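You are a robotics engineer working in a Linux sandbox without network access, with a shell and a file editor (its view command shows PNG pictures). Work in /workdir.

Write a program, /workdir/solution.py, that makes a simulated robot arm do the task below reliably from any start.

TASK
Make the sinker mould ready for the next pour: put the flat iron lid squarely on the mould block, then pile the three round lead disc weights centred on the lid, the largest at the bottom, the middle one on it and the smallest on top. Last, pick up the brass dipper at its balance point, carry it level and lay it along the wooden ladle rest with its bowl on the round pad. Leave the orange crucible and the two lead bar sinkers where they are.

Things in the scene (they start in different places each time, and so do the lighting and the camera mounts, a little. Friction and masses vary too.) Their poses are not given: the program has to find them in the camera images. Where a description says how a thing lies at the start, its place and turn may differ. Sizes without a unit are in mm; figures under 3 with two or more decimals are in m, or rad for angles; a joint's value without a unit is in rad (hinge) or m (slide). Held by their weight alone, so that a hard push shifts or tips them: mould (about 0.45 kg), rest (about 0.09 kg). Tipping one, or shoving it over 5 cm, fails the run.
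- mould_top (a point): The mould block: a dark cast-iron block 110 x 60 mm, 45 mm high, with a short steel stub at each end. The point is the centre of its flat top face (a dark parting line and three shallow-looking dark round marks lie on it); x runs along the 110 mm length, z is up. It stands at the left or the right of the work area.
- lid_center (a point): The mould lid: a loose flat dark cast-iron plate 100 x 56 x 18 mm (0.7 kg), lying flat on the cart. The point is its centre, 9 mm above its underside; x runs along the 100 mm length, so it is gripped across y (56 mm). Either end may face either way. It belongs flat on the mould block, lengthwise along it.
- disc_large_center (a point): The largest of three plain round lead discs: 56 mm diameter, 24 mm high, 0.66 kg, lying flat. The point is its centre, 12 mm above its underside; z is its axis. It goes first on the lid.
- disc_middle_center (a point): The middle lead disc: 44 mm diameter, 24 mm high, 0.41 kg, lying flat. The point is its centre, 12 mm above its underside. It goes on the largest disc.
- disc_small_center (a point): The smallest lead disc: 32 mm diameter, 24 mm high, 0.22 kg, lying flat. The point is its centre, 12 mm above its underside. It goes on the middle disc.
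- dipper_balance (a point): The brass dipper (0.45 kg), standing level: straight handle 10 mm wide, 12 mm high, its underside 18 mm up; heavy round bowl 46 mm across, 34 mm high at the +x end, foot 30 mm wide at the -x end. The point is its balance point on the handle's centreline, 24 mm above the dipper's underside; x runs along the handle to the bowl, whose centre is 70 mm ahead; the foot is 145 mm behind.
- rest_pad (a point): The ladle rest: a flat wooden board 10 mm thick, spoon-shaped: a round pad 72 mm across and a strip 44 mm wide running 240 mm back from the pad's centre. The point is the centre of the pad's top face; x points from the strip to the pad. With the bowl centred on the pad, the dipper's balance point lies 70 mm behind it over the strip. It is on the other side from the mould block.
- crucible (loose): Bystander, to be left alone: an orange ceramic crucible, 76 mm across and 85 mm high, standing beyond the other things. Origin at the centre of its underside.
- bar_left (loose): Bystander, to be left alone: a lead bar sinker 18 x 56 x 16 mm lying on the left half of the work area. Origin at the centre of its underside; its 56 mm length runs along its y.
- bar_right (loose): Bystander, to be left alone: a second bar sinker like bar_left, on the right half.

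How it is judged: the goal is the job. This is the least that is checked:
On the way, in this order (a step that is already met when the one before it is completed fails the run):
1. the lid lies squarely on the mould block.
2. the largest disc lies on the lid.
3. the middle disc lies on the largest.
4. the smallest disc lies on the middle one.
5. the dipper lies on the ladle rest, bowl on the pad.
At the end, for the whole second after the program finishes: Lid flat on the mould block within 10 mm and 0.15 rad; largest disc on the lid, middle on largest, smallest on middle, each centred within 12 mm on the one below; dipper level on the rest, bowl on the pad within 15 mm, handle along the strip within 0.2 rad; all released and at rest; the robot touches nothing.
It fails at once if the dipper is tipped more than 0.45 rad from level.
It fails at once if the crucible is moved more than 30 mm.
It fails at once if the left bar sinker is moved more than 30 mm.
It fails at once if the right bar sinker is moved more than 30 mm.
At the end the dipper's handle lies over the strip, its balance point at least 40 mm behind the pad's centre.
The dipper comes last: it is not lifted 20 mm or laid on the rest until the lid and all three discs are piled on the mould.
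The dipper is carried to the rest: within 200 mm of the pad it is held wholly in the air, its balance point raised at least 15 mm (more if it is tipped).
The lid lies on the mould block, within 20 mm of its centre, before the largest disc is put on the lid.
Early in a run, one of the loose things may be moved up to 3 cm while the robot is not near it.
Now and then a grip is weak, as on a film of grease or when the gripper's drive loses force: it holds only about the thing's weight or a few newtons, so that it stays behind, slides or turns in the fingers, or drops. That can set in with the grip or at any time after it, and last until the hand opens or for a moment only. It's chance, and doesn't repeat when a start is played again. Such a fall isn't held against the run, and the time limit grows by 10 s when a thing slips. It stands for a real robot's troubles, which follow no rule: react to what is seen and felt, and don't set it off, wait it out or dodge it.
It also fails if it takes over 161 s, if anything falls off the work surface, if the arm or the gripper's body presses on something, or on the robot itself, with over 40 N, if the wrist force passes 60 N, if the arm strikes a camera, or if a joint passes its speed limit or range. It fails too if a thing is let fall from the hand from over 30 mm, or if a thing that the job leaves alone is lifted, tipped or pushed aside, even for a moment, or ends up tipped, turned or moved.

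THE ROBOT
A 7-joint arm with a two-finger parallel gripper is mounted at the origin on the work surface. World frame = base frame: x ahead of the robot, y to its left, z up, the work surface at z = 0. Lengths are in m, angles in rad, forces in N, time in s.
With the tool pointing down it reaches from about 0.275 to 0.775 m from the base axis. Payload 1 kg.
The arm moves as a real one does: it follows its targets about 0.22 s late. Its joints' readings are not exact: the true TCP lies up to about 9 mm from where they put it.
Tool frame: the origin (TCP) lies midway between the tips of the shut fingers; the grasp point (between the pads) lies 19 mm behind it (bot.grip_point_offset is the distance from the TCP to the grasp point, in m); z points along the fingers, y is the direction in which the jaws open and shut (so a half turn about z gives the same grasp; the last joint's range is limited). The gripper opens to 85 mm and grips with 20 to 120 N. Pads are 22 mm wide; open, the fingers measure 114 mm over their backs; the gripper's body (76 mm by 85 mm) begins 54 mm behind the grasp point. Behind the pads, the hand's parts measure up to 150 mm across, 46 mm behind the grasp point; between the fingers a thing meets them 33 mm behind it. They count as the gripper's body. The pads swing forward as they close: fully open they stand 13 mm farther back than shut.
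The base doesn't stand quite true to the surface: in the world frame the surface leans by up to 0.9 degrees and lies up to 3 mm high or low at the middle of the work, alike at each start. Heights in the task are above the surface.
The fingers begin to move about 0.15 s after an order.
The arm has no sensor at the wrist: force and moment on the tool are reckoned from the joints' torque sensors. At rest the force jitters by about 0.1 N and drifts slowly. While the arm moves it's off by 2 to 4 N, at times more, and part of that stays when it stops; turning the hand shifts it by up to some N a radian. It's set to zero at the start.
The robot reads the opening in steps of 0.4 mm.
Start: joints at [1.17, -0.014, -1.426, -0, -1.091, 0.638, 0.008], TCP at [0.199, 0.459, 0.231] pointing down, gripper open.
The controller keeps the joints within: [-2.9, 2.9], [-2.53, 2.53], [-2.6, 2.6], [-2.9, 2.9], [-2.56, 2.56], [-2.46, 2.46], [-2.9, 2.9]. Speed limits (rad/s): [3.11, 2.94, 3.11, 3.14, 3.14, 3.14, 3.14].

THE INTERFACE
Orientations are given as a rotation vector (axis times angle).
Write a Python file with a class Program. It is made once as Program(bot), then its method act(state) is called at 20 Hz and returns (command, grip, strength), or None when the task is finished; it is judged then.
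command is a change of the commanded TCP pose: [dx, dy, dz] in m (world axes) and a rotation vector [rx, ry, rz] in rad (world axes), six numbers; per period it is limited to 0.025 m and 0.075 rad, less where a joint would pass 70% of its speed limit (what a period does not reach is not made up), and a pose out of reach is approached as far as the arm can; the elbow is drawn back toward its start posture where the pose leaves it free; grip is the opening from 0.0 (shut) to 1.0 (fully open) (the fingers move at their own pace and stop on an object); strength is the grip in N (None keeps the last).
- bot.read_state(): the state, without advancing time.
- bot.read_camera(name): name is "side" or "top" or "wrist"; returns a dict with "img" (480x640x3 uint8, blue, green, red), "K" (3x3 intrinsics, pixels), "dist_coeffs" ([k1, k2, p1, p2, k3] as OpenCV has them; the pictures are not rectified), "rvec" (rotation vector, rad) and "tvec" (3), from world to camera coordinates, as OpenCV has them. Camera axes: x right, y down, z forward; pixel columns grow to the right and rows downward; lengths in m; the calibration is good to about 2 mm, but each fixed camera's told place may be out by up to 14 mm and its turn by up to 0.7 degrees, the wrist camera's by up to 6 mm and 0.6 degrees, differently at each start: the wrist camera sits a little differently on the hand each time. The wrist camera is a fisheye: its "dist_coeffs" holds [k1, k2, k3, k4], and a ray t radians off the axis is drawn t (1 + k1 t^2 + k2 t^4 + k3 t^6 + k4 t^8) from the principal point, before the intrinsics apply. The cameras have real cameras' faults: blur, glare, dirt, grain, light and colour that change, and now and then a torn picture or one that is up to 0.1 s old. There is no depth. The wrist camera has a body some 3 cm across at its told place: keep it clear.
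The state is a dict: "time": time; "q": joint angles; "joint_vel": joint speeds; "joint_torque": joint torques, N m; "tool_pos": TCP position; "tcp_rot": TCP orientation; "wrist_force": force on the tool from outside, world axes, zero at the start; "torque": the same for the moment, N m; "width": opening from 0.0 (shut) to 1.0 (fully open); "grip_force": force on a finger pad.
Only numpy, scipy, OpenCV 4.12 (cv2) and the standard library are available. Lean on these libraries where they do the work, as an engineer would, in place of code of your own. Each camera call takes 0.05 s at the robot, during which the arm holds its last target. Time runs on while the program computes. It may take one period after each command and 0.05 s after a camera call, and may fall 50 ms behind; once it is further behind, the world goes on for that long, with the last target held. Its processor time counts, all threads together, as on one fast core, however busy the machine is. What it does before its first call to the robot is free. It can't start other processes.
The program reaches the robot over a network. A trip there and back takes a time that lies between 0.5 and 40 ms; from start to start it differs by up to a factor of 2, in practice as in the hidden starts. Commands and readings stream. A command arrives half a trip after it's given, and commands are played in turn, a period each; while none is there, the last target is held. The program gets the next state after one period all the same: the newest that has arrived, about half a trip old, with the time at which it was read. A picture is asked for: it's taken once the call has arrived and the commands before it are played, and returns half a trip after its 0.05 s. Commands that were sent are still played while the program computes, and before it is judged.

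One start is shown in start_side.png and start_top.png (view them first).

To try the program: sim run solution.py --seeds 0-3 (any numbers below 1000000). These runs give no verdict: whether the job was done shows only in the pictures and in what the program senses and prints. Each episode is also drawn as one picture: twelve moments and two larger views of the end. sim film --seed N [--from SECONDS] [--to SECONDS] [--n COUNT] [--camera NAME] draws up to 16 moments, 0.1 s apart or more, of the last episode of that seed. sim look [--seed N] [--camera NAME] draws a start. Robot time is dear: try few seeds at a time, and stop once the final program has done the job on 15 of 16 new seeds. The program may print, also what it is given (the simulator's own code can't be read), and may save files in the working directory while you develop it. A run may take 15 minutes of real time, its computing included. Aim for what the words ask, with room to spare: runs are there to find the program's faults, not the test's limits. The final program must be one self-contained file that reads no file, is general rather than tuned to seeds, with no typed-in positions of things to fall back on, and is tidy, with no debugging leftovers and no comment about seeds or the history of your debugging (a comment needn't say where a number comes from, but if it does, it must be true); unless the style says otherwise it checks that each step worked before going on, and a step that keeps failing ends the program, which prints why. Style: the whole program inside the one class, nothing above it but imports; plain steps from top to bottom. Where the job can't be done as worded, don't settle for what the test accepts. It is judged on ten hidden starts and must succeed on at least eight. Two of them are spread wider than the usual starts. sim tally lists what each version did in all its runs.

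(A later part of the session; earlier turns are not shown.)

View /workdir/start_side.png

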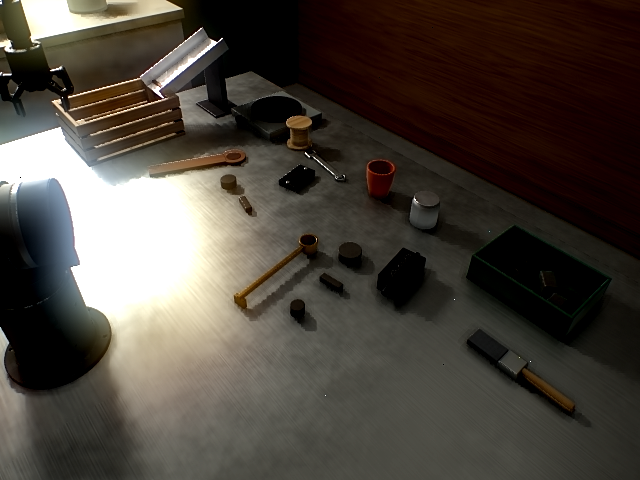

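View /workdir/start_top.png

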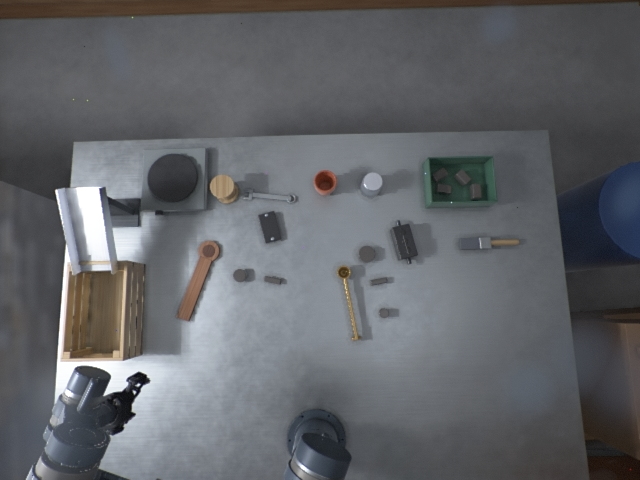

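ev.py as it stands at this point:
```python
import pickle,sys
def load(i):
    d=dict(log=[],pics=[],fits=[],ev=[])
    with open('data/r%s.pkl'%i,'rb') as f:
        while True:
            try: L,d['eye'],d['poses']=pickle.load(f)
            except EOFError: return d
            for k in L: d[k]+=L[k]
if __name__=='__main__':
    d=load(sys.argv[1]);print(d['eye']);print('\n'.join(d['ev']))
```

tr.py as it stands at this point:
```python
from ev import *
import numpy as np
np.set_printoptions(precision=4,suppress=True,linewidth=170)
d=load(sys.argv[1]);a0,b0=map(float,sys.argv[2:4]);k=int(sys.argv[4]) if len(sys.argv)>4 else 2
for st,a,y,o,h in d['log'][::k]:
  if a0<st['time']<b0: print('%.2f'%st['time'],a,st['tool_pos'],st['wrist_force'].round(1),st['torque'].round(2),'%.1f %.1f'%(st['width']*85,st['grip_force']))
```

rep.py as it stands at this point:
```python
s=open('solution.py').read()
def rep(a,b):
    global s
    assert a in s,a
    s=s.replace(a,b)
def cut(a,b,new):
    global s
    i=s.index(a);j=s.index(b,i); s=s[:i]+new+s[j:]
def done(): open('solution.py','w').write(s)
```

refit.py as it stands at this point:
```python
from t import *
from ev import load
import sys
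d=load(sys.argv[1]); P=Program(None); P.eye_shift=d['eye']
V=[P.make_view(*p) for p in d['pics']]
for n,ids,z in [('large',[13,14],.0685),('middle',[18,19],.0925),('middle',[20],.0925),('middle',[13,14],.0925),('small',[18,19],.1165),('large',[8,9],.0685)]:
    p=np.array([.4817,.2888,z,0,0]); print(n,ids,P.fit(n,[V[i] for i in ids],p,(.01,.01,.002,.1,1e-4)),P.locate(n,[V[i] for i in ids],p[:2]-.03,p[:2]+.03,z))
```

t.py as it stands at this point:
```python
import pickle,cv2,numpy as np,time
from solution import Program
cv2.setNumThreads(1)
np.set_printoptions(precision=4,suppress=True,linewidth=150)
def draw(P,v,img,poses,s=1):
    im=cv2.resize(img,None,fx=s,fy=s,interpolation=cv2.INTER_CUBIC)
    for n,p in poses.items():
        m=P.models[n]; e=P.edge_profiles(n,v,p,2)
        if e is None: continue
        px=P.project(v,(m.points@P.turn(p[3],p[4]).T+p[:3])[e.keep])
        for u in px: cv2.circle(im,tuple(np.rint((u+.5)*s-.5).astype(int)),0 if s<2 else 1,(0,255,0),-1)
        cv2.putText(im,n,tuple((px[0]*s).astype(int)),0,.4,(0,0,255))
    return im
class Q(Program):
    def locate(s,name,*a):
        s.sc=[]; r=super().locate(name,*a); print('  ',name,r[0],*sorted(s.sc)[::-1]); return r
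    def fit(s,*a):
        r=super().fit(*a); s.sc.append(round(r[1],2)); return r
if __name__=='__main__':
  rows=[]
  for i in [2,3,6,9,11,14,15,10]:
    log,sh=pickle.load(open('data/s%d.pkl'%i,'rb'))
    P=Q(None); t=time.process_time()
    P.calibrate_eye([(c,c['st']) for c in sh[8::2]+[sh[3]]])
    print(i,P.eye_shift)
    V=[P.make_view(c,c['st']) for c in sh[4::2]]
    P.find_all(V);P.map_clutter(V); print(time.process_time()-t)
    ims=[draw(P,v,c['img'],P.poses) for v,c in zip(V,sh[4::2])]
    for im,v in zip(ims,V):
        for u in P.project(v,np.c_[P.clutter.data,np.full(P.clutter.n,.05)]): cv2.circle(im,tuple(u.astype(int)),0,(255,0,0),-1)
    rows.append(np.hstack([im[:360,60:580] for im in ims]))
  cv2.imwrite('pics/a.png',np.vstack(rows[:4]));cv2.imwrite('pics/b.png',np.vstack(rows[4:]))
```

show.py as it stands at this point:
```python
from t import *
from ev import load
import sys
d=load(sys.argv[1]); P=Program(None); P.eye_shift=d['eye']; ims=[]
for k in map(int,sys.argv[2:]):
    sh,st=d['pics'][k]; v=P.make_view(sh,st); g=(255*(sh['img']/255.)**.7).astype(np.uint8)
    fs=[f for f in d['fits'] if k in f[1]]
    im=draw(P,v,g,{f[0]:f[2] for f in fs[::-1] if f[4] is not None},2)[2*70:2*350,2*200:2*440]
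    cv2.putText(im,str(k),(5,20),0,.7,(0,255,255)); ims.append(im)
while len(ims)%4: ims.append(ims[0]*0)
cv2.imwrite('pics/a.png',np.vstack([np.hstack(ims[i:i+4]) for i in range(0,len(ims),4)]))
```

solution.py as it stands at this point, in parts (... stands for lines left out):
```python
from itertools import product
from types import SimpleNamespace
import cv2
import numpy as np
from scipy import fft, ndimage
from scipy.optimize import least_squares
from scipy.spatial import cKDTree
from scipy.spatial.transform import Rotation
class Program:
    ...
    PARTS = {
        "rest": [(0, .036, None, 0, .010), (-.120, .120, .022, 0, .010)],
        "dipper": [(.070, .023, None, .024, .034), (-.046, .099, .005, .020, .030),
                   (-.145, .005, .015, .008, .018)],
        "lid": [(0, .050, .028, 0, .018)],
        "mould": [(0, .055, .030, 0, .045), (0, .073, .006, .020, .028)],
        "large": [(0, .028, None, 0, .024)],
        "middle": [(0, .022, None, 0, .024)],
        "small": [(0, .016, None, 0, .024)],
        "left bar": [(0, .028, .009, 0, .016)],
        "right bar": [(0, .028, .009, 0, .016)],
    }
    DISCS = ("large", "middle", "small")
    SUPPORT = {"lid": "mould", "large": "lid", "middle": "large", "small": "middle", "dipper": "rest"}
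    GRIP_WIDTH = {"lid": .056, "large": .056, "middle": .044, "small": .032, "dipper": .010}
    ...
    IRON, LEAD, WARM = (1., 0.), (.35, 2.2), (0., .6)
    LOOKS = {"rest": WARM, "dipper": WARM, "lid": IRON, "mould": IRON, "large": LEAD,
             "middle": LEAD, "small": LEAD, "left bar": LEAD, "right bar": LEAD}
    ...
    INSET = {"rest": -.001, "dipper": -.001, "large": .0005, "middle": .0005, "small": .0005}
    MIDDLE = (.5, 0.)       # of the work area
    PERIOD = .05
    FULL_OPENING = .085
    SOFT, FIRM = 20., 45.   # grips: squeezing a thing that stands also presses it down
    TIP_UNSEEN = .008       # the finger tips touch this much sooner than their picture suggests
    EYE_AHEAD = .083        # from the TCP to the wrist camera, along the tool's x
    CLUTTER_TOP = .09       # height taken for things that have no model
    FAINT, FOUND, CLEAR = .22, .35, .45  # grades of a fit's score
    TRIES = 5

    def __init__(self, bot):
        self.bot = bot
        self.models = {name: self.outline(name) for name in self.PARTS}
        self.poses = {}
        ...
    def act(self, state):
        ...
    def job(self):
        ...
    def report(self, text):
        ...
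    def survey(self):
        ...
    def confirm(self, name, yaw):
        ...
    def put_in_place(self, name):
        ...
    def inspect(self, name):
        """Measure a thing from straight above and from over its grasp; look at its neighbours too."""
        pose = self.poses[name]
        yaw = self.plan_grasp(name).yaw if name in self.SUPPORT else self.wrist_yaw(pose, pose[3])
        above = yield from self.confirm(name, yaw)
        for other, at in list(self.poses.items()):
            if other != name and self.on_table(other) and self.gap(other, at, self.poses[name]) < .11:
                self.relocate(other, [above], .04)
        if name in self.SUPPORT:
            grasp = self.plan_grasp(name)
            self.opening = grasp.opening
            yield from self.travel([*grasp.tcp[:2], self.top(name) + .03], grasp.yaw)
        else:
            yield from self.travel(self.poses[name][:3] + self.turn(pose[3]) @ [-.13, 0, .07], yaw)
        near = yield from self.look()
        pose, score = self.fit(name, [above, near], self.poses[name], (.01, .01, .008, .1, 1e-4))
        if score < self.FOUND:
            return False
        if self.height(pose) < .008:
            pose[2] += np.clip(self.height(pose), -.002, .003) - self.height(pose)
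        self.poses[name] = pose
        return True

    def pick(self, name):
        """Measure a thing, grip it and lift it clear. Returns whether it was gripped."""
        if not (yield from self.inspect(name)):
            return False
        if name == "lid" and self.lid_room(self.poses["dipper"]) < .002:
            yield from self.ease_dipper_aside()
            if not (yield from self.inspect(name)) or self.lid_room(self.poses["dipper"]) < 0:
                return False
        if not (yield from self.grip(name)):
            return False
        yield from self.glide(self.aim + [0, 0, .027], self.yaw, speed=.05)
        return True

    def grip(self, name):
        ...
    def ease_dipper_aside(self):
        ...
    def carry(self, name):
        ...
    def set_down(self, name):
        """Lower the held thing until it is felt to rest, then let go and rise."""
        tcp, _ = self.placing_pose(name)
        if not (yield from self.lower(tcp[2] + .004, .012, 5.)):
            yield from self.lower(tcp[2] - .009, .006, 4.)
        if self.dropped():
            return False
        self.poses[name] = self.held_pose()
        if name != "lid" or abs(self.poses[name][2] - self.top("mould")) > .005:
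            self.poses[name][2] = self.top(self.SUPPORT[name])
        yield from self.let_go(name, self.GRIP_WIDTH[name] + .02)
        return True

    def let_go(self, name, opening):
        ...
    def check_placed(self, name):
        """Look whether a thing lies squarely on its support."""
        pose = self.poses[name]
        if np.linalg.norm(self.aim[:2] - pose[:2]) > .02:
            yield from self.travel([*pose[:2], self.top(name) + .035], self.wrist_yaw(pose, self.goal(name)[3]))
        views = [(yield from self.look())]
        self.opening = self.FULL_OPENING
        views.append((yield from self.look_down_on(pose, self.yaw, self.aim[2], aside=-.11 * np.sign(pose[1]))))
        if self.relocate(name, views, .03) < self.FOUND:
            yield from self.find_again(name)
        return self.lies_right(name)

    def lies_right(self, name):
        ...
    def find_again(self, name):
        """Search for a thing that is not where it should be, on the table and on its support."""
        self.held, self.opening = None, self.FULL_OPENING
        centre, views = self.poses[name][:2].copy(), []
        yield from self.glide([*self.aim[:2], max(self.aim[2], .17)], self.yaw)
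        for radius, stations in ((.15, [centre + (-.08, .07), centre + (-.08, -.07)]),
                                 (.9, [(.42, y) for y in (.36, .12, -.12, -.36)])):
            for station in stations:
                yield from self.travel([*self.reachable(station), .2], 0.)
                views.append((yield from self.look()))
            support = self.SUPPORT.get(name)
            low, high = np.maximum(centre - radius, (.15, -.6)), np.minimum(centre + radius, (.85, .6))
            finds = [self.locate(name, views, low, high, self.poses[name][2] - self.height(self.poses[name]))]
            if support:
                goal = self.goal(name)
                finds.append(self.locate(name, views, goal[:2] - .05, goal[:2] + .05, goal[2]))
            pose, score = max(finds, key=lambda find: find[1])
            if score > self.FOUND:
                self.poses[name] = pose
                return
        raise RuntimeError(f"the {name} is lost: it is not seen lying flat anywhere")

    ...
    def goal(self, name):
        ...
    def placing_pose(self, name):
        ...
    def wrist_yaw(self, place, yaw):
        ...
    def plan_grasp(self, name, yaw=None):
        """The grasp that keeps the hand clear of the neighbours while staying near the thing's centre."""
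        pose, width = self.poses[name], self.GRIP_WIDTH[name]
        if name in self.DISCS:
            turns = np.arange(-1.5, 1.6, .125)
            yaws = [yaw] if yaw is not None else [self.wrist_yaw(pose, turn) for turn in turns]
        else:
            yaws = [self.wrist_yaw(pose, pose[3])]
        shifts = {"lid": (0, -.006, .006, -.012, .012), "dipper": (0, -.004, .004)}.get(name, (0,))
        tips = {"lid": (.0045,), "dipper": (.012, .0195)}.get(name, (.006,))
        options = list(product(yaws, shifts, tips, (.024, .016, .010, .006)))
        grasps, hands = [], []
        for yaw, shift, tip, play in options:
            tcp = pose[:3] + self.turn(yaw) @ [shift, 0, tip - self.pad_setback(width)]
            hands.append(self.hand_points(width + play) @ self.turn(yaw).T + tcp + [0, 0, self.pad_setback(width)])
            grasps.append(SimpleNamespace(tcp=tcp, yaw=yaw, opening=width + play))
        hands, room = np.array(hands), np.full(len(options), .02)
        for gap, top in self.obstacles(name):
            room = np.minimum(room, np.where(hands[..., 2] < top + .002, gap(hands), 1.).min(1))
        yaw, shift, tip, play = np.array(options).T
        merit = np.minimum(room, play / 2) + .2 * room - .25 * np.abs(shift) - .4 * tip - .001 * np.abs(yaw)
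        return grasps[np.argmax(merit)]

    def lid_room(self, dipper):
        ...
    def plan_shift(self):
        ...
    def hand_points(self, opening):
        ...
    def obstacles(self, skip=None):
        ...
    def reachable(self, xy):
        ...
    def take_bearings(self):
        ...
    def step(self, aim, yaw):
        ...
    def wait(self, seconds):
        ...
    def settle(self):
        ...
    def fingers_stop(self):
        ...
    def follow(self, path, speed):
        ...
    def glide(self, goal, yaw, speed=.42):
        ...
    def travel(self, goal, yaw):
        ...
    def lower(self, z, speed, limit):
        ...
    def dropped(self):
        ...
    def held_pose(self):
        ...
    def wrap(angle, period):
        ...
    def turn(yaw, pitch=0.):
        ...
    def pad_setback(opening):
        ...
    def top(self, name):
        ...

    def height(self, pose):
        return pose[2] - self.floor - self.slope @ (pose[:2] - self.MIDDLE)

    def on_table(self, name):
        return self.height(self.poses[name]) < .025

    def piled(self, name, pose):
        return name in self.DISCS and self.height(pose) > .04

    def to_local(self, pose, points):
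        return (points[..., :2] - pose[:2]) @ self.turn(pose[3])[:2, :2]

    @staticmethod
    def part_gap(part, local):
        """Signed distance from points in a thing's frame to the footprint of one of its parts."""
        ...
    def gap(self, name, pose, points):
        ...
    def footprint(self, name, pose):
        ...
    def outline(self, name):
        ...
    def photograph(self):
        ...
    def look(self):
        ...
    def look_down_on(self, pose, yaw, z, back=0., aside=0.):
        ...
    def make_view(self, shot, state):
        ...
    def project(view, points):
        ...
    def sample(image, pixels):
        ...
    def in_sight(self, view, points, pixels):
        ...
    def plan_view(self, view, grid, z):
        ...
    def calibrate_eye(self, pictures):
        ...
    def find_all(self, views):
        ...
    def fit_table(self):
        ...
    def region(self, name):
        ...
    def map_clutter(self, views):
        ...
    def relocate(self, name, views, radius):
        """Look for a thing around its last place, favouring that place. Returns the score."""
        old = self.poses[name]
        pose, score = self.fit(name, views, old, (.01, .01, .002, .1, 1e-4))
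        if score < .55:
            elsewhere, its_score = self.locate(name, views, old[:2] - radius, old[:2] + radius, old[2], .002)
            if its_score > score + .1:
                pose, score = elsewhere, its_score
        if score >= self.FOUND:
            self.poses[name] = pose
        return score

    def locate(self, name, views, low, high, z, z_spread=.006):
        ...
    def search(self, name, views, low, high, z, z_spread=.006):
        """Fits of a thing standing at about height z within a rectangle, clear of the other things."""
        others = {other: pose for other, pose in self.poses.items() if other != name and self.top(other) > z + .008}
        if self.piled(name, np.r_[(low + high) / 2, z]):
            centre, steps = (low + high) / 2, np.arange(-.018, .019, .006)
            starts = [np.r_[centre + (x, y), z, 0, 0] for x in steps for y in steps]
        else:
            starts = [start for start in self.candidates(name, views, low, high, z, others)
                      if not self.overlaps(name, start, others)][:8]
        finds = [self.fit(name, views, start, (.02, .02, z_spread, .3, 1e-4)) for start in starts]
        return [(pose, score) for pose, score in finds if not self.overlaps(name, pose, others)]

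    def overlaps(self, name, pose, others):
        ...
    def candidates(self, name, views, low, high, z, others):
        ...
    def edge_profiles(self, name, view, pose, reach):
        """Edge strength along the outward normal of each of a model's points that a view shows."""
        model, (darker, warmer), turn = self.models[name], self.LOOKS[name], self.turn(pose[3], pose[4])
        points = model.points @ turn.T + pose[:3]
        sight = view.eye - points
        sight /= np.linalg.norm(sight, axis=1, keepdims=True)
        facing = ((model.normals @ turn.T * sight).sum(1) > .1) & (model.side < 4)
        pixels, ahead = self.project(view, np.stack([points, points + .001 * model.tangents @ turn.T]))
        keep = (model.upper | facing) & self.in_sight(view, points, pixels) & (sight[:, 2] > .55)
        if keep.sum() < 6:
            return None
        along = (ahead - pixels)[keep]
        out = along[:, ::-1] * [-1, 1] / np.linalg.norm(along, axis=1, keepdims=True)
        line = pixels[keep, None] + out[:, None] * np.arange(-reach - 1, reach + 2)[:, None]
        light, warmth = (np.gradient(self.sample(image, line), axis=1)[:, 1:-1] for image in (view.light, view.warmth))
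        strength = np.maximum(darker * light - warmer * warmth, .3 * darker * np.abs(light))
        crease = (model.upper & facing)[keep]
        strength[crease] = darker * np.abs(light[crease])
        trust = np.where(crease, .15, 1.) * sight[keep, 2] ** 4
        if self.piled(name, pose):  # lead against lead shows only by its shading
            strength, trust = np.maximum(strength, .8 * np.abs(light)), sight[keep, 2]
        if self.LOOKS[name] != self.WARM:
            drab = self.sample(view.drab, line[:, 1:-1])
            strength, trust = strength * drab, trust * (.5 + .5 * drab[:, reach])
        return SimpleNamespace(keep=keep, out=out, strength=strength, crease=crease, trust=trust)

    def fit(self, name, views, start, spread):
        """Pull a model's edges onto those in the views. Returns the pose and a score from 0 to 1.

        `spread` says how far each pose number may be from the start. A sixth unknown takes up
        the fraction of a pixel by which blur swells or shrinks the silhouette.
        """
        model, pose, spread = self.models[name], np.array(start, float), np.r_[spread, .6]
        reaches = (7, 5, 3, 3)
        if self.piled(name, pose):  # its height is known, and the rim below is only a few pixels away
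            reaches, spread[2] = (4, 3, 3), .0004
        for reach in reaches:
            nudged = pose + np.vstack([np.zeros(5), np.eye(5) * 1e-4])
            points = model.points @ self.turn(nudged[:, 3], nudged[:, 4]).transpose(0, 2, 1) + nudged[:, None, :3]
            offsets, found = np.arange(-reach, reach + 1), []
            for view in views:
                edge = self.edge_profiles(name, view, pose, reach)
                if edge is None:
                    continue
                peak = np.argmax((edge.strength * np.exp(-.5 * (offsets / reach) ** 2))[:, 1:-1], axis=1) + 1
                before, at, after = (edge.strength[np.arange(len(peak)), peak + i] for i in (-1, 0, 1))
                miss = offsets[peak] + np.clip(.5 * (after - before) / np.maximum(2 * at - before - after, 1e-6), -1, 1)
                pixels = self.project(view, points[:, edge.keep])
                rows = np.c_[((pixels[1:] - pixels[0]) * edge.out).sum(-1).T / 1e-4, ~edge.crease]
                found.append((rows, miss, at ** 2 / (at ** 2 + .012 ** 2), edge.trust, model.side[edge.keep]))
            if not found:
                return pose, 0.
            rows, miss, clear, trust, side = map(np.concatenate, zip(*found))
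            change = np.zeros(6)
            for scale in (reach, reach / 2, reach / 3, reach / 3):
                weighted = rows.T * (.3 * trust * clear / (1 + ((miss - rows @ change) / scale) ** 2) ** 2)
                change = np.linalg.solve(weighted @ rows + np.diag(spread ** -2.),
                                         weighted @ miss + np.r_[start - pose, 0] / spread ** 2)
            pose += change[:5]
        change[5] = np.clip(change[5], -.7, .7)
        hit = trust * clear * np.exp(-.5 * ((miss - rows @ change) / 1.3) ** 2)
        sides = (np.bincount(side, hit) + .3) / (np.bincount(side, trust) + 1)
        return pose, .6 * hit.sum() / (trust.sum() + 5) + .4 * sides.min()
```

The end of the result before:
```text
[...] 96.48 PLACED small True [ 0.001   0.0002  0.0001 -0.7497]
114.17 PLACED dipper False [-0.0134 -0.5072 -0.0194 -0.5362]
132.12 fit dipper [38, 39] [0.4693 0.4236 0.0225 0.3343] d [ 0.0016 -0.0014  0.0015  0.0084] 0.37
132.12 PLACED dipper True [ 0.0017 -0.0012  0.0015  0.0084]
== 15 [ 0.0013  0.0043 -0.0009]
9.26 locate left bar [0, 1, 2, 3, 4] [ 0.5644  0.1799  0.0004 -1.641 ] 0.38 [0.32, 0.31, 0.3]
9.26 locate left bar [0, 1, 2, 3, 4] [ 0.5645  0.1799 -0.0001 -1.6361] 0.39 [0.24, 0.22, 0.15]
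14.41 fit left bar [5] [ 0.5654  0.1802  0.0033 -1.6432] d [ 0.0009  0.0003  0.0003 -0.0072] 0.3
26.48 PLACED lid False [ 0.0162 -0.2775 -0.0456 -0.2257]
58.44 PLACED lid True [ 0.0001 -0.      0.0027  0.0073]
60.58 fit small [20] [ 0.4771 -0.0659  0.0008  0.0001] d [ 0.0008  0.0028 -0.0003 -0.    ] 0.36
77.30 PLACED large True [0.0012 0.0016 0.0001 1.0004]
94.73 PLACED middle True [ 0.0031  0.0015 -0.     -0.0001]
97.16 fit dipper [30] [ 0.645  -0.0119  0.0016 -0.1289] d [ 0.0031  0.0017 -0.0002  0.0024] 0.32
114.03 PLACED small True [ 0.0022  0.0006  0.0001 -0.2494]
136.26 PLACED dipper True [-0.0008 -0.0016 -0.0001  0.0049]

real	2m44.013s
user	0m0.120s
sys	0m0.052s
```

```bash
cd /workdir; cat > ends.py <<'E'
import cv2,numpy as np,sys,glob,os
ims=[]
for s in sys.argv[1:]:
    f=max(glob.glob('pics/film_*_%s.png'%s),key=os.path.getmtime); im=cv2.imread(f)
    a=cv2.resize(im[675:,:600],(480,360)); b=cv2.resize(im[675+110:675+350,720:1040],(480,360),interpolation=cv2.INTER_CUBIC)
    cv2.putText(b,s,(5,25),0,.9,(0,255,255),2); ims.append(np.hstack([a,b]))
if len(ims)%2: ims.append(ims[0]*0)
cv2.imwrite('pics/b.png',np.vstack([np.hstack(ims[i:i+2]) for i in range(0,len(ims),2)]))
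E
python3 ends.py 2 6 9 15
cat > show.py <<'E'
from t import *
from ev import load
import sys
ims=[];D={}
for a in sys.argv[1:]:
    s,k=a.split(':');k=int(k)
    d=D[s]=D.get(s) or load(s); P=Program(None); P.eye_shift=d['eye']
    sh,st=d['pics'][k]; v=P.make_view(sh,st); g=(255*(sh['img']/255.)**.7).astype(np.uint8)
    fs=[f for f in d['fits'] if k in f[1] and f[4] is not None] or [f for f in d['fits'] if k in f[1]]
    u=np.clip(P.project(v,fs[0][2][None,:3]+[0,0,.02])[0].astype(int),(120,120),(520,360))
    im=draw(P,v,g,{f[0]:f[2] for f in fs[::-1]},2)[2*u[1]-240:2*u[1]+240,2*u[0]-240:2*u[0]+240]
    cv2.putText(im,a,(5,20),0,.7,(0,255,255)); ims.append(im)
while len(ims)%4: ims.append(ims[0]*0)
cv2.imwrite('pics/a.png',np.vstack([np.hstack(ims[i:i+4]) for i in range(0,len(ims),4)]))
E
python3 show.py 2:14 2:15 2:19 2:20 6:24 6:25 6:30 6:31 9:38 9:39 15:5 2:18;  python3 ev.py 15 | sed -n 12,50p | cut -c1-140; python3 tr.py 15 20 22.4 3;python3 tr.py 9 54.5 56.8 3; python3 tr.py 9 108 110.5 3
```

View /workdir/pics/a.png

View /workdir/pics/b.png

```text
14.41 fit left bar [5] [ 0.5654  0.1802  0.0033 -1.6432] d [ 0.0009  0.0003  0.0003 -0.0072] 0.3
14.41 locate left bar [5] [ 0.5697  0.1812  0.0031 -1.4889] 0.48 [0.02]
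14.41 grasp lid [0.5847 0.0774 0.003 ] -0.76 0.08
16.24 fit lid [6] [ 0.595   0.0703  0.002  -0.7592] d [ 0.0016  0.0011 -0.0008  0.0002] 0.49
16.24 locate lid [6] [ 0.595   0.0703  0.002  -0.7589] 0.49 [0.19, 0.17]
16.24 fit dipper [6] [ 0.6439  0.0021  0.0028 -0.1286] d [-0.0013  0.     -0.0002  0.0001] 0.58
16.24 fit left bar [6] [ 0.5693  0.1816  0.0032 -1.4934] d [-0.0004  0.0004  0.0001 -0.0045] 0.55
16.24 grasp lid [0.5863 0.0785 0.0022] -0.76 0.08
17.77 fit lid [6, 7] [ 0.5948  0.0705  0.0037 -0.7563] d [-0.0002  0.0003  0.0017  0.0029] 0.52
17.77 grasp lid [0.5861 0.0788 0.0039] -0.76 0.08
19.98 lower to 0.0039 False [0.586  0.0784 0.004 ] [-0.6 -3.3  1.8]
20.57 fingers 55.1 mm 22.7 N [-0.8 -3.6  1.9]
26.48 locate lid [9, 10] [ 0.5852  0.0633  0.003  -0.6871] 0.58 [0.23, 0.21, 0.21]
26.48 locate lid [9, 10] [ 0.5548  0.3028  0.0459 -0.3714] 0.3 [0.29, 0.22, 0.16]
26.48 PLACED lid False [ 0.0162 -0.2775 -0.0456 -0.2257]
26.48 grasp lid [0.5806 0.0671 0.0032] -0.69 0.066
28.46 fit lid [11] [ 0.5869  0.0642  0.002  -0.6894] d [ 0.0017  0.0009 -0.001  -0.0023] 0.51
28.46 locate lid [11] [ 0.5869  0.0642  0.002  -0.6896] 0.51 [0.19, 0.16]
28.46 fit dipper [11] [ 0.6439  0.0024  0.0025 -0.1278] d [ 0.      0.0003 -0.0003  0.0008] 0.56
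28.46 fit left bar [11] [ 0.569   0.1817  0.0033 -1.4964] d [-0.0003  0.0001  0.0001 -0.0031] 0.57
28.46 grasp lid [0.5823 0.068  0.0022] -0.69 0.066
29.99 fit lid [11, 12] [ 0.5867  0.0643  0.0034 -0.688 ] d [-0.0002  0.0001  0.0014  0.0014] 0.52
29.99 grasp dipper [0.6479 0.0019 0.0148] -0.13 0.034
31.73 fit dipper [13] [ 0.6468  0.0023  0.0019 -0.1297] d [ 0.0029 -0.0002 -0.0006 -0.002 ] 0.5
31.73 locate dipper [13] [ 0.6469  0.0022  0.0018 -0.1299] 0.52 [0.13, 0.05]
31.73 fit lid [13] [ 0.5855  0.0647  0.003  -0.6881] d [-0.0012  0.0004 -0.0004 -0.0001] 0.54
31.73 locate lid [13] [ 0.5854  0.0646  0.003  -0.6885] 0.53 [0.17, 0.16, 0.16]
31.73 grasp dipper [0.6508 0.0017 0.0142] -0.13 0.034
33.48 fit dipper [13, 14] [ 0.6461  0.0023  0.0018 -0.1312] d [-0.0007  0.     -0.0001 -0.0015] 0.57
33.48 grasp dipper [0.6501 0.0018 0.0141] -0.13 0.034
36.86 lower to 0.0141 False [0.6501 0.0017 0.0143] [-0.6 -2.4  3.2]
37.46 fingers 9.4 mm 23.6 N [-0.6 -2.   4.9]
39.86 lower to 0.0141 False [ 0.6483 -0.0131  0.0158] [ 0.2 -0.6  5.2]
40.31 fingers 18.1 mm 0.0 N [ 0.3 -2.1  3.2]
41.11 grasp lid [0.5855 0.0647 0.0032] -0.69 0.08
42.90 fit lid [15] [ 0.5865  0.0641  0.0021 -0.6901] d [ 0.0011 -0.0006 -0.0009 -0.0019] 0.49
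42.90 locate lid [15] [ 0.5865  0.0641  0.0021 -0.6903] 0.49 [0.22, 0.2, 0.16]
42.90 fit dipper [15] [ 0.6419 -0.0136  0.0017 -0.1313] d [-0.0021 -0.0011 -0.0001 -0.0001] 0.51
42.90 locate dipper [15] [ 0.6419 -0.0136  0.0017 -0.1314] 0.51 [0.06]
20.02 [0.5861 0.0788 0.0039] [0.5861 0.0785 0.004 ] [-0.3 -3.2  1.7] [ 0.34 -0.31 -0.46] 80.0 0.0
20.18 [0.5861 0.0788 0.0039] [0.5862 0.0784 0.0039] [-0.4 -3.1  1.5] [ 0.34 -0.29 -0.45] 77.7 0.0
20.32 [0.5861 0.0788 0.0039] [0.5862 0.0785 0.0038] [-0.7 -3.   2.7] [ 0.44 -0.36 -0.44] 56.6 0.7
20.48 [0.5861 0.0788 0.0039] [0.5866 0.0785 0.004 ] [-1.6 -3.8 15.4] [ 0.39  0.02 -0.47] 55.1 24.1
20.62 [0.5861 0.0788 0.0045] [0.5866 0.0785 0.0038] [-0.9 -3.8  3.3] [ 0.49 -0.15 -0.54] 55.1 22.9
20.77 [0.5861 0.0788 0.0067] [0.5865 0.0785 0.0038] [-0.7 -3.9  3.5] [ 0.49 -0.15 -0.56] 55.1 22.9
20.93 [0.5861 0.0788 0.0079] [0.5865 0.0785 0.0037] [-0.8 -3.9  3.3] [ 0.5  -0.14 -0.57] 55.1 22.9
21.07 [0.5861 0.0788 0.0094] [0.5859 0.0784 0.0037] [ 1.  -3.2  4.4] [ 0.59 -0.46 -0.53] 54.3 53.8
21.23 [0.5861 0.0788 0.0154] [0.5848 0.0783 0.0036] [ 2.3 -3.4 -0.4] [ 0.57 -0.45 -0.55] 54.3 53.3
21.38 [0.5861 0.0788 0.0229] [0.5825 0.0779 0.0062] [-0.5 -4.8 -1.5] [ 0.48 -0.22 -0.65] 54.3 48.2
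21.52 [0.5861 0.0788 0.0303] [0.5844 0.0782 0.0147] [-0.3 -4.4 -1.4] [ 0.43 -0.1  -0.6 ] 53.6 47.7
21.68 [0.5861 0.0788 0.0322] [0.5866 0.0787 0.0241] [-0.2 -5.   1.7] [ 0.53 -0.25 -0.69] 35.8 0.0
21.82 [0.5861 0.0788 0.0322] [0.5868 0.0787 0.03  ] [ 0.3 -3.8  1.2] [ 0.42 -0.11 -0.53] 12.1 0.0
21.98 [0.5861 0.0788 0.0322] [0.5863 0.0787 0.0314] [-0.5 -3.3  0.8] [ 0.38 -0.16 -0.5 ] 0.0 0.0
22.36 [0.586  0.0786 0.0418] [0.586  0.0786 0.0319] [-0.3 -3.8  1. ] [ 0.43 -0.19 -0.58] 0.0 0.0
54.54 [0.662  0.2163 0.0133] [0.6621 0.2163 0.0133] [-3.8 -3.  -0.9] [ 0.05 -0.2   0.45] 58.8 0.0
54.69 [0.662  0.2163 0.0133] [0.6624 0.2163 0.0135] [-4.6 -3.  11. ] [0.17 0.03 0.46] 43.0 19.9
54.84 [0.662  0.2163 0.0133] [0.6623 0.2163 0.0132] [-4.1 -3.2 -2.2] [ 0.13 -0.09  0.46] 43.0 21.0
54.99 [0.662  0.2163 0.0145] [0.6623 0.2163 0.0131] [-3.5 -3.1 -1.4] [ 0.14 -0.2   0.45] 43.4 10.7
55.14 [0.662  0.2163 0.0167] [0.6623 0.2163 0.0131] [-3.4 -3.2 -1.4] [ 0.13 -0.19  0.46] 43.4 10.5
55.29 [0.662  0.2163 0.0173] [0.6622 0.2163 0.0132] [-2.6 -2.8 -0.8] [ 0.15 -0.32  0.43] 43.4 10.4
55.44 [0.662  0.2163 0.0203] [0.6613 0.216  0.013 ] [-1.9 -2.6 -0.5] [ 0.22 -0.27  0.39] 43.4 10.4
55.59 [0.662  0.2163 0.0273] [0.6602 0.2156 0.013 ] [-2.2 -2.7 -1.8] [ 0.16 -0.27  0.38] 43.4 10.4
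55.74 [0.662  0.2163 0.0348] [0.66   0.2155 0.0179] [-2.7 -3.3 -2.3] [-0.14 -0.2   0.35] 43.4 7.9
55.89 [0.662  0.2163 0.0416] [0.6617 0.2161 0.0273] [-4.  -0.6 -1.4] [ 1.19 -0.12  0.45] 41.9 4.0
56.04 [0.662  0.2163 0.0416] [0.6623 0.2163 0.0357] [-3.4 -3.1 -1.8] [-0.03 -0.27  0.42] 18.1 0.0
56.19 [0.662  0.2163 0.0416] [0.6625 0.2164 0.0403] [-2.7 -2.6 -1.8] [-0.04 -0.23  0.39] 0.0 0.0
56.34 [0.6619 0.2162 0.0422] [0.662  0.2162 0.0409] [-2.8 -3.1 -2.2] [-0.02 -0.26  0.43] 0.0 0.0
56.73 [0.6619 0.2162 0.0602] [0.6619 0.2162 0.0415] [-3.2 -3.  -2.7] [-0.07 -0.31  0.42] 0.0 0.0
108.07 [ 0.4564 -0.0818  0.0162] [ 0.4563 -0.082   0.0174] [-5.  -3.7 -1.3] [ 0.03 -0.24  0.58] 34.0 0.0
108.22 [ 0.4564 -0.0818  0.0162] [ 0.4562 -0.082   0.0164] [-4.6 -3.7 -1.7] [-0.02 -0.26  0.56] 34.0 0.0
108.37 [ 0.4564 -0.0818  0.0162] [ 0.4564 -0.082   0.0163] [-4.8 -3.2 -1.5] [-0.01 -0.26  0.56] 34.0 0.0
108.52 [ 0.4564 -0.0818  0.0162] [ 0.4565 -0.0821  0.0162] [-4.9 -3.4 -2. ] [-0.02 -0.27  0.56] 17.0 0.0
108.67 [ 0.4564 -0.0818  0.0162] [ 0.4565 -0.082   0.0163] [-6.  -4.4  5.4] [-0.21 -0.07  0.57] 9.4 24.7
108.82 [ 0.4564 -0.0818  0.0164] [ 0.4565 -0.082   0.0162] [-5.4 -4.3 -0.8] [-0.17 -0.2   0.59] 9.4 24.0
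108.97 [ 0.4564 -0.0818  0.0182] [ 0.4565 -0.082   0.0162] [-5.3 -4.2 -0.9] [-0.16 -0.2   0.6 ] 9.4 24.0
109.12 [ 0.4564 -0.0818  0.02  ] [ 0.4565 -0.082   0.0163] [-5.5 -4.2 -1. ] [-0.15 -0.22  0.58] 9.4 24.0
109.27 [ 0.4564 -0.0818  0.0207] [ 0.4565 -0.082   0.0162] [-5.4 -4.2 -0.7] [-0.16 -0.23  0.59] 9.4 24.0
109.42 [ 0.4564 -0.0818  0.0252] [ 0.4559 -0.0818  0.0163] [-3.6 -3.5 -3.4] [-0.05 -0.48  0.55] 8.7 40.4
109.57 [ 0.4564 -0.0818  0.0327] [ 0.4535 -0.0813  0.0181] [-3.9 -3.5 -5. ] [ 0.02 -0.29  0.52] 8.7 38.0
109.72 [ 0.4564 -0.0818  0.0402] [ 0.4544 -0.0814  0.0248] [-4.8 -4.2 -3.9] [-0.02 -0.17  0.57] 8.7 29.3
109.87 [ 0.4564 -0.0818  0.0445] [ 0.4564 -0.0817  0.0335] [-4.4 -3.5 -1.3] [ 0.02 -0.23  0.55] 1.5 0.0
110.02 [ 0.4564 -0.0818  0.0445] [ 0.4571 -0.0819  0.0408] [-4.1 -3.7 -0.2] [ 0.1  -0.17  0.56] 0.0 0.0
110.17 [ 0.4564 -0.0818  0.0445] [ 0.4569 -0.0819  0.0437] [-3.4 -3.4 -0.3] [ 0.09 -0.12  0.44] 0.0 0.0
110.32 [ 0.4564 -0.0818  0.0485] [ 0.4563 -0.0817  0.0439] [-3.8 -3.3 -0.1] [ 0.1  -0.14  0.45] 0.0 0.0
110.47 [ 0.4564 -0.0818  0.0755] [ 0.4559 -0.0817  0.0448] [-3.6 -3.4 -0.7] [ 0.1  -0.15  0.48] 2.3 0.0
```

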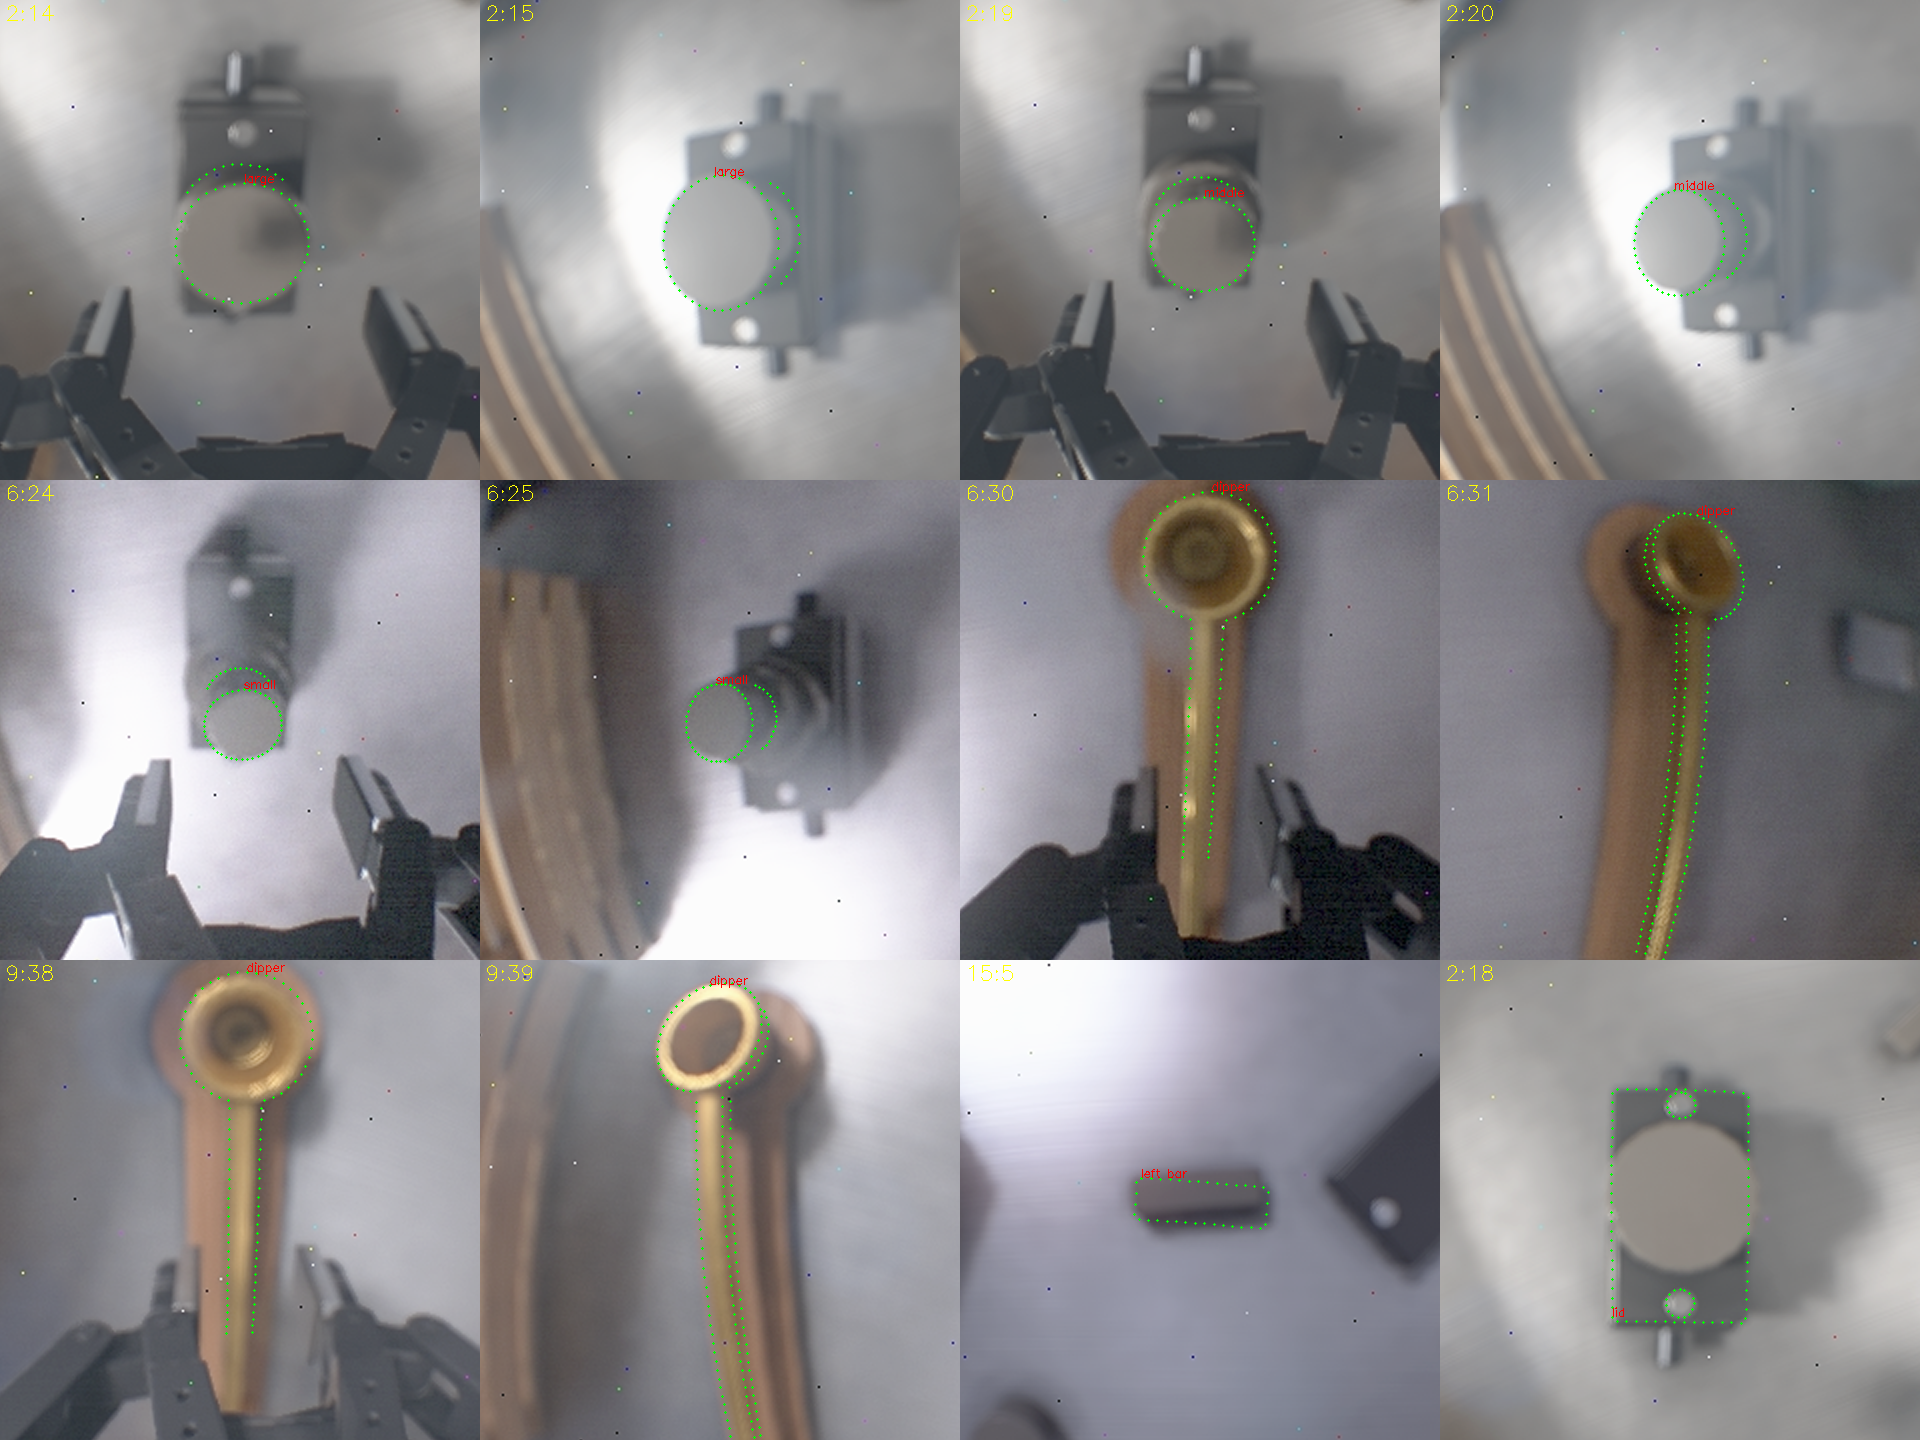

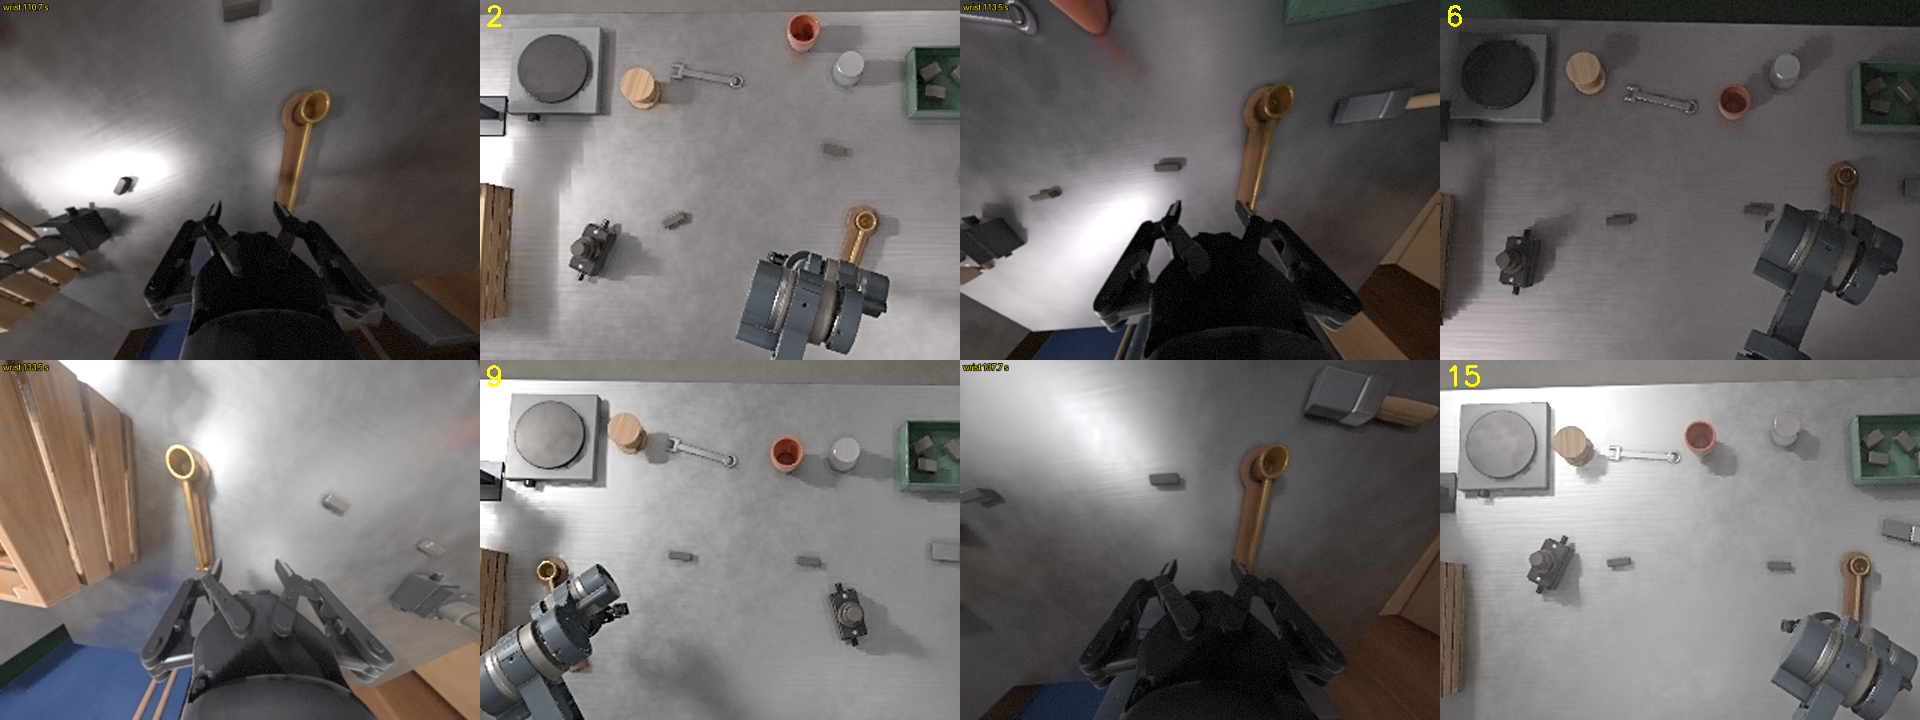

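```bash
cd /workdir; python3 - <<'E'
from rep import *
cut('    def piled(','    def to_local','''    def stacked(self, name, pose):
        """Whether a pose is up on the thing's support rather than on the table."""
        return name in self.SUPPORT and self.height(pose) > (.007 if name == "dipper" else .03)

''')
rep('''        if self.piled(name, np.r_[''','''        if name in self.DISCS and self.stacked(name, np.r_[''')
rep('''        if self.piled(name, pose):  # lead against lead shows only by its shading
''','''        if name != "lid" and self.stacked(name, pose):  # lead on lead and brass on wood show by their shading
''')
rep('''        if self.piled(name, pose):  # its height is known, and the rim below is only a few pixels away
''','''        if self.stacked(name, pose):  # its height is known, and the edges below it are only a few pixels away
''')
rep('''        if name != "lid" or abs(self.poses[name][2] - self.top("mould")) > .005:
            self.poses[name][2] = self.top(self.SUPPORT[name])
''','''        self.poses[name][2] = self.top(self.SUPPORT[name])
''')
rep('''        if self.height(pose) < .008:
            pose[2] +=''','''        if not self.stacked(name, self.poses[name]):
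            pose[2] +=''')
rep('''        yield from self.glide(self.aim + [0, 0, .027], self.yaw, speed=.05)
        return True
''','''        yield from self.glide(self.aim + [0, 0, .009], self.yaw, speed=.015)
        if self.state["grip_force"] < self.FIRM / 3 and not self.dropped():
            yield from self.lower(self.aim[2] - .013, .012, 5.)
            yield from self.let_go(name, self.GRIP_WIDTH[name] + .008)
            return False
        yield from self.glide(self.aim + [0, 0, .018], self.yaw, speed=.08)
        return True
''')
rep("merit = np.minimum(room, play / 2) + .2 * room - .25 * np.abs(shift) - .4 * tip - .001 * np.abs(yaw)",
"""leeway = np.minimum(room, play / 2)
        merit = (2 * np.minimum(leeway, .005) + .3 * leeway + .1 * room
                 - .3 * np.abs(shift) - .4 * tip - .0006 * np.abs(yaw))""")
rep("FAINT, FOUND, CLEAR = .22, .35, .45","FAINT, FOUND, CLEAR = .26, .35, .45")
rep('''        if score < self.FOUND:
            return False''','''        if score < self.FAINT:
            return False''')
rep("if self.relocate(name, views, .03) < self.FOUND:","if self.relocate(name, views, .03) < self.FAINT:")
rep("            if its_score > score + .1:","            if its_score > max(score + .1, self.FOUND):")
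rep("        for radius, stations in ((.15, [centre + (-.08, .07), centre + (-.08, -.07)]),\n                                 (.9, [(.42, y) for y in (.36, .12, -.12, -.36)])):",
    "        for radius, stations in ((.15, [centre + (-.08, .07), centre + (-.08, -.07)]),\n                                 (.9, [(.42, y * np.sign(centre[1])) for y in (.36, .12, -.12, -.36)])):")
done()
E
cat > refit.py <<'E'
from t import *
from ev import load
import sys
for k in sys.argv[1:]:
  d=load(k); P=Program(None); P.eye_shift=d['eye']; V=[P.make_view(*p) for p in d['pics']]; P.find_all(V[:5]); o=k
  for f in d['fits']:
    if len(f[1])==2 and f[4] is not None and P.stacked(f[0],f[4]):
      r=P.fit(f[0],[V[i] for i in f[1]],f[4],f[5]); off=P.fit(f[0],[V[i] for i in f[1]],f[4]+[.006,.009,0,0,0],f[5])
      o+=' | %s %.2f>%.2f d%.1f,%.1f off %.2f %.1f'%(f[0][:2],f[3],r[1],*(r[0]-f[4])[:2]*1e3,off[1],np.linalg.norm((off[0]-r[0])[:2])*1e3)
  print(o)
E
python3 refit.py 2 3 6 9 14 15
```

```text
2 | li 0.48>0.34 d-0.1,-0.5 off 0.17 13.4 | la 0.42>0.42 d-0.6,-0.3 off 0.17 11.0 | mi 0.40>0.40 d-0.8,0.9 off 0.26 12.8 | sm 0.45>0.45 d0.2,0.9 off 0.26 10.8 | di 0.46>0.51 d0.8,-0.9 off 0.34 12.7
3 | li 0.51>0.49 d1.4,-0.1 off 0.15 11.4 | la 0.50>0.50 d0.5,-0.4 off 0.17 9.9 | mi 0.51>0.51 d-1.2,0.0 off 0.18 11.6 | sm 0.52>0.52 d-0.9,0.6 off 0.28 10.7 | di 0.46>0.58 d0.5,0.7 off 0.37 5.8
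6 | li 0.49>0.48 d1.0,-0.2 off 0.20 7.1 | la 0.47>0.47 d-1.3,0.6 off 0.15 9.6 | mi 0.44>0.44 d-1.1,0.6 off 0.24 8.6 | sm 0.41>0.41 d-0.2,1.0 off 0.28 7.7 | di 0.40>0.57 d-0.1,-0.1 off 0.34 11.1
9 | li 0.68>0.65 d0.4,0.2 off 0.38 4.5 | la 0.62>0.62 d-0.6,-1.2 off 0.21 10.9 | mi 0.52>0.52 d-0.4,-0.4 off 0.26 9.8 | sm 0.55>0.55 d0.9,0.2 off 0.25 9.9 | di 0.37>0.55 d1.9,0.6 off 0.40 7.3
14 | li 0.77>0.77 d0.1,-0.3 off 0.35 10.0 | la 0.64>0.64 d-1.6,-1.7 off 0.22 10.0 | mi 0.56>0.56 d0.6,0.3 off 0.29 8.1 | sm 0.51>0.51 d0.7,0.1 off 0.28 9.2 | di 0.51>0.48 d-0.5,0.2 off 0.36 9.8
15 | li 0.60>0.61 d-0.2,-0.5 off 0.21 11.9 | la 0.51>0.51 d0.6,1.1 off 0.22 9.5 | mi 0.54>0.54 d3.0,1.3 off 0.16 11.2 | sm 0.47>0.47 d2.2,0.1 off 0.35 5.0 | di 0.43>0.58 d0.5,-1.4 off 0.33 11.4
```

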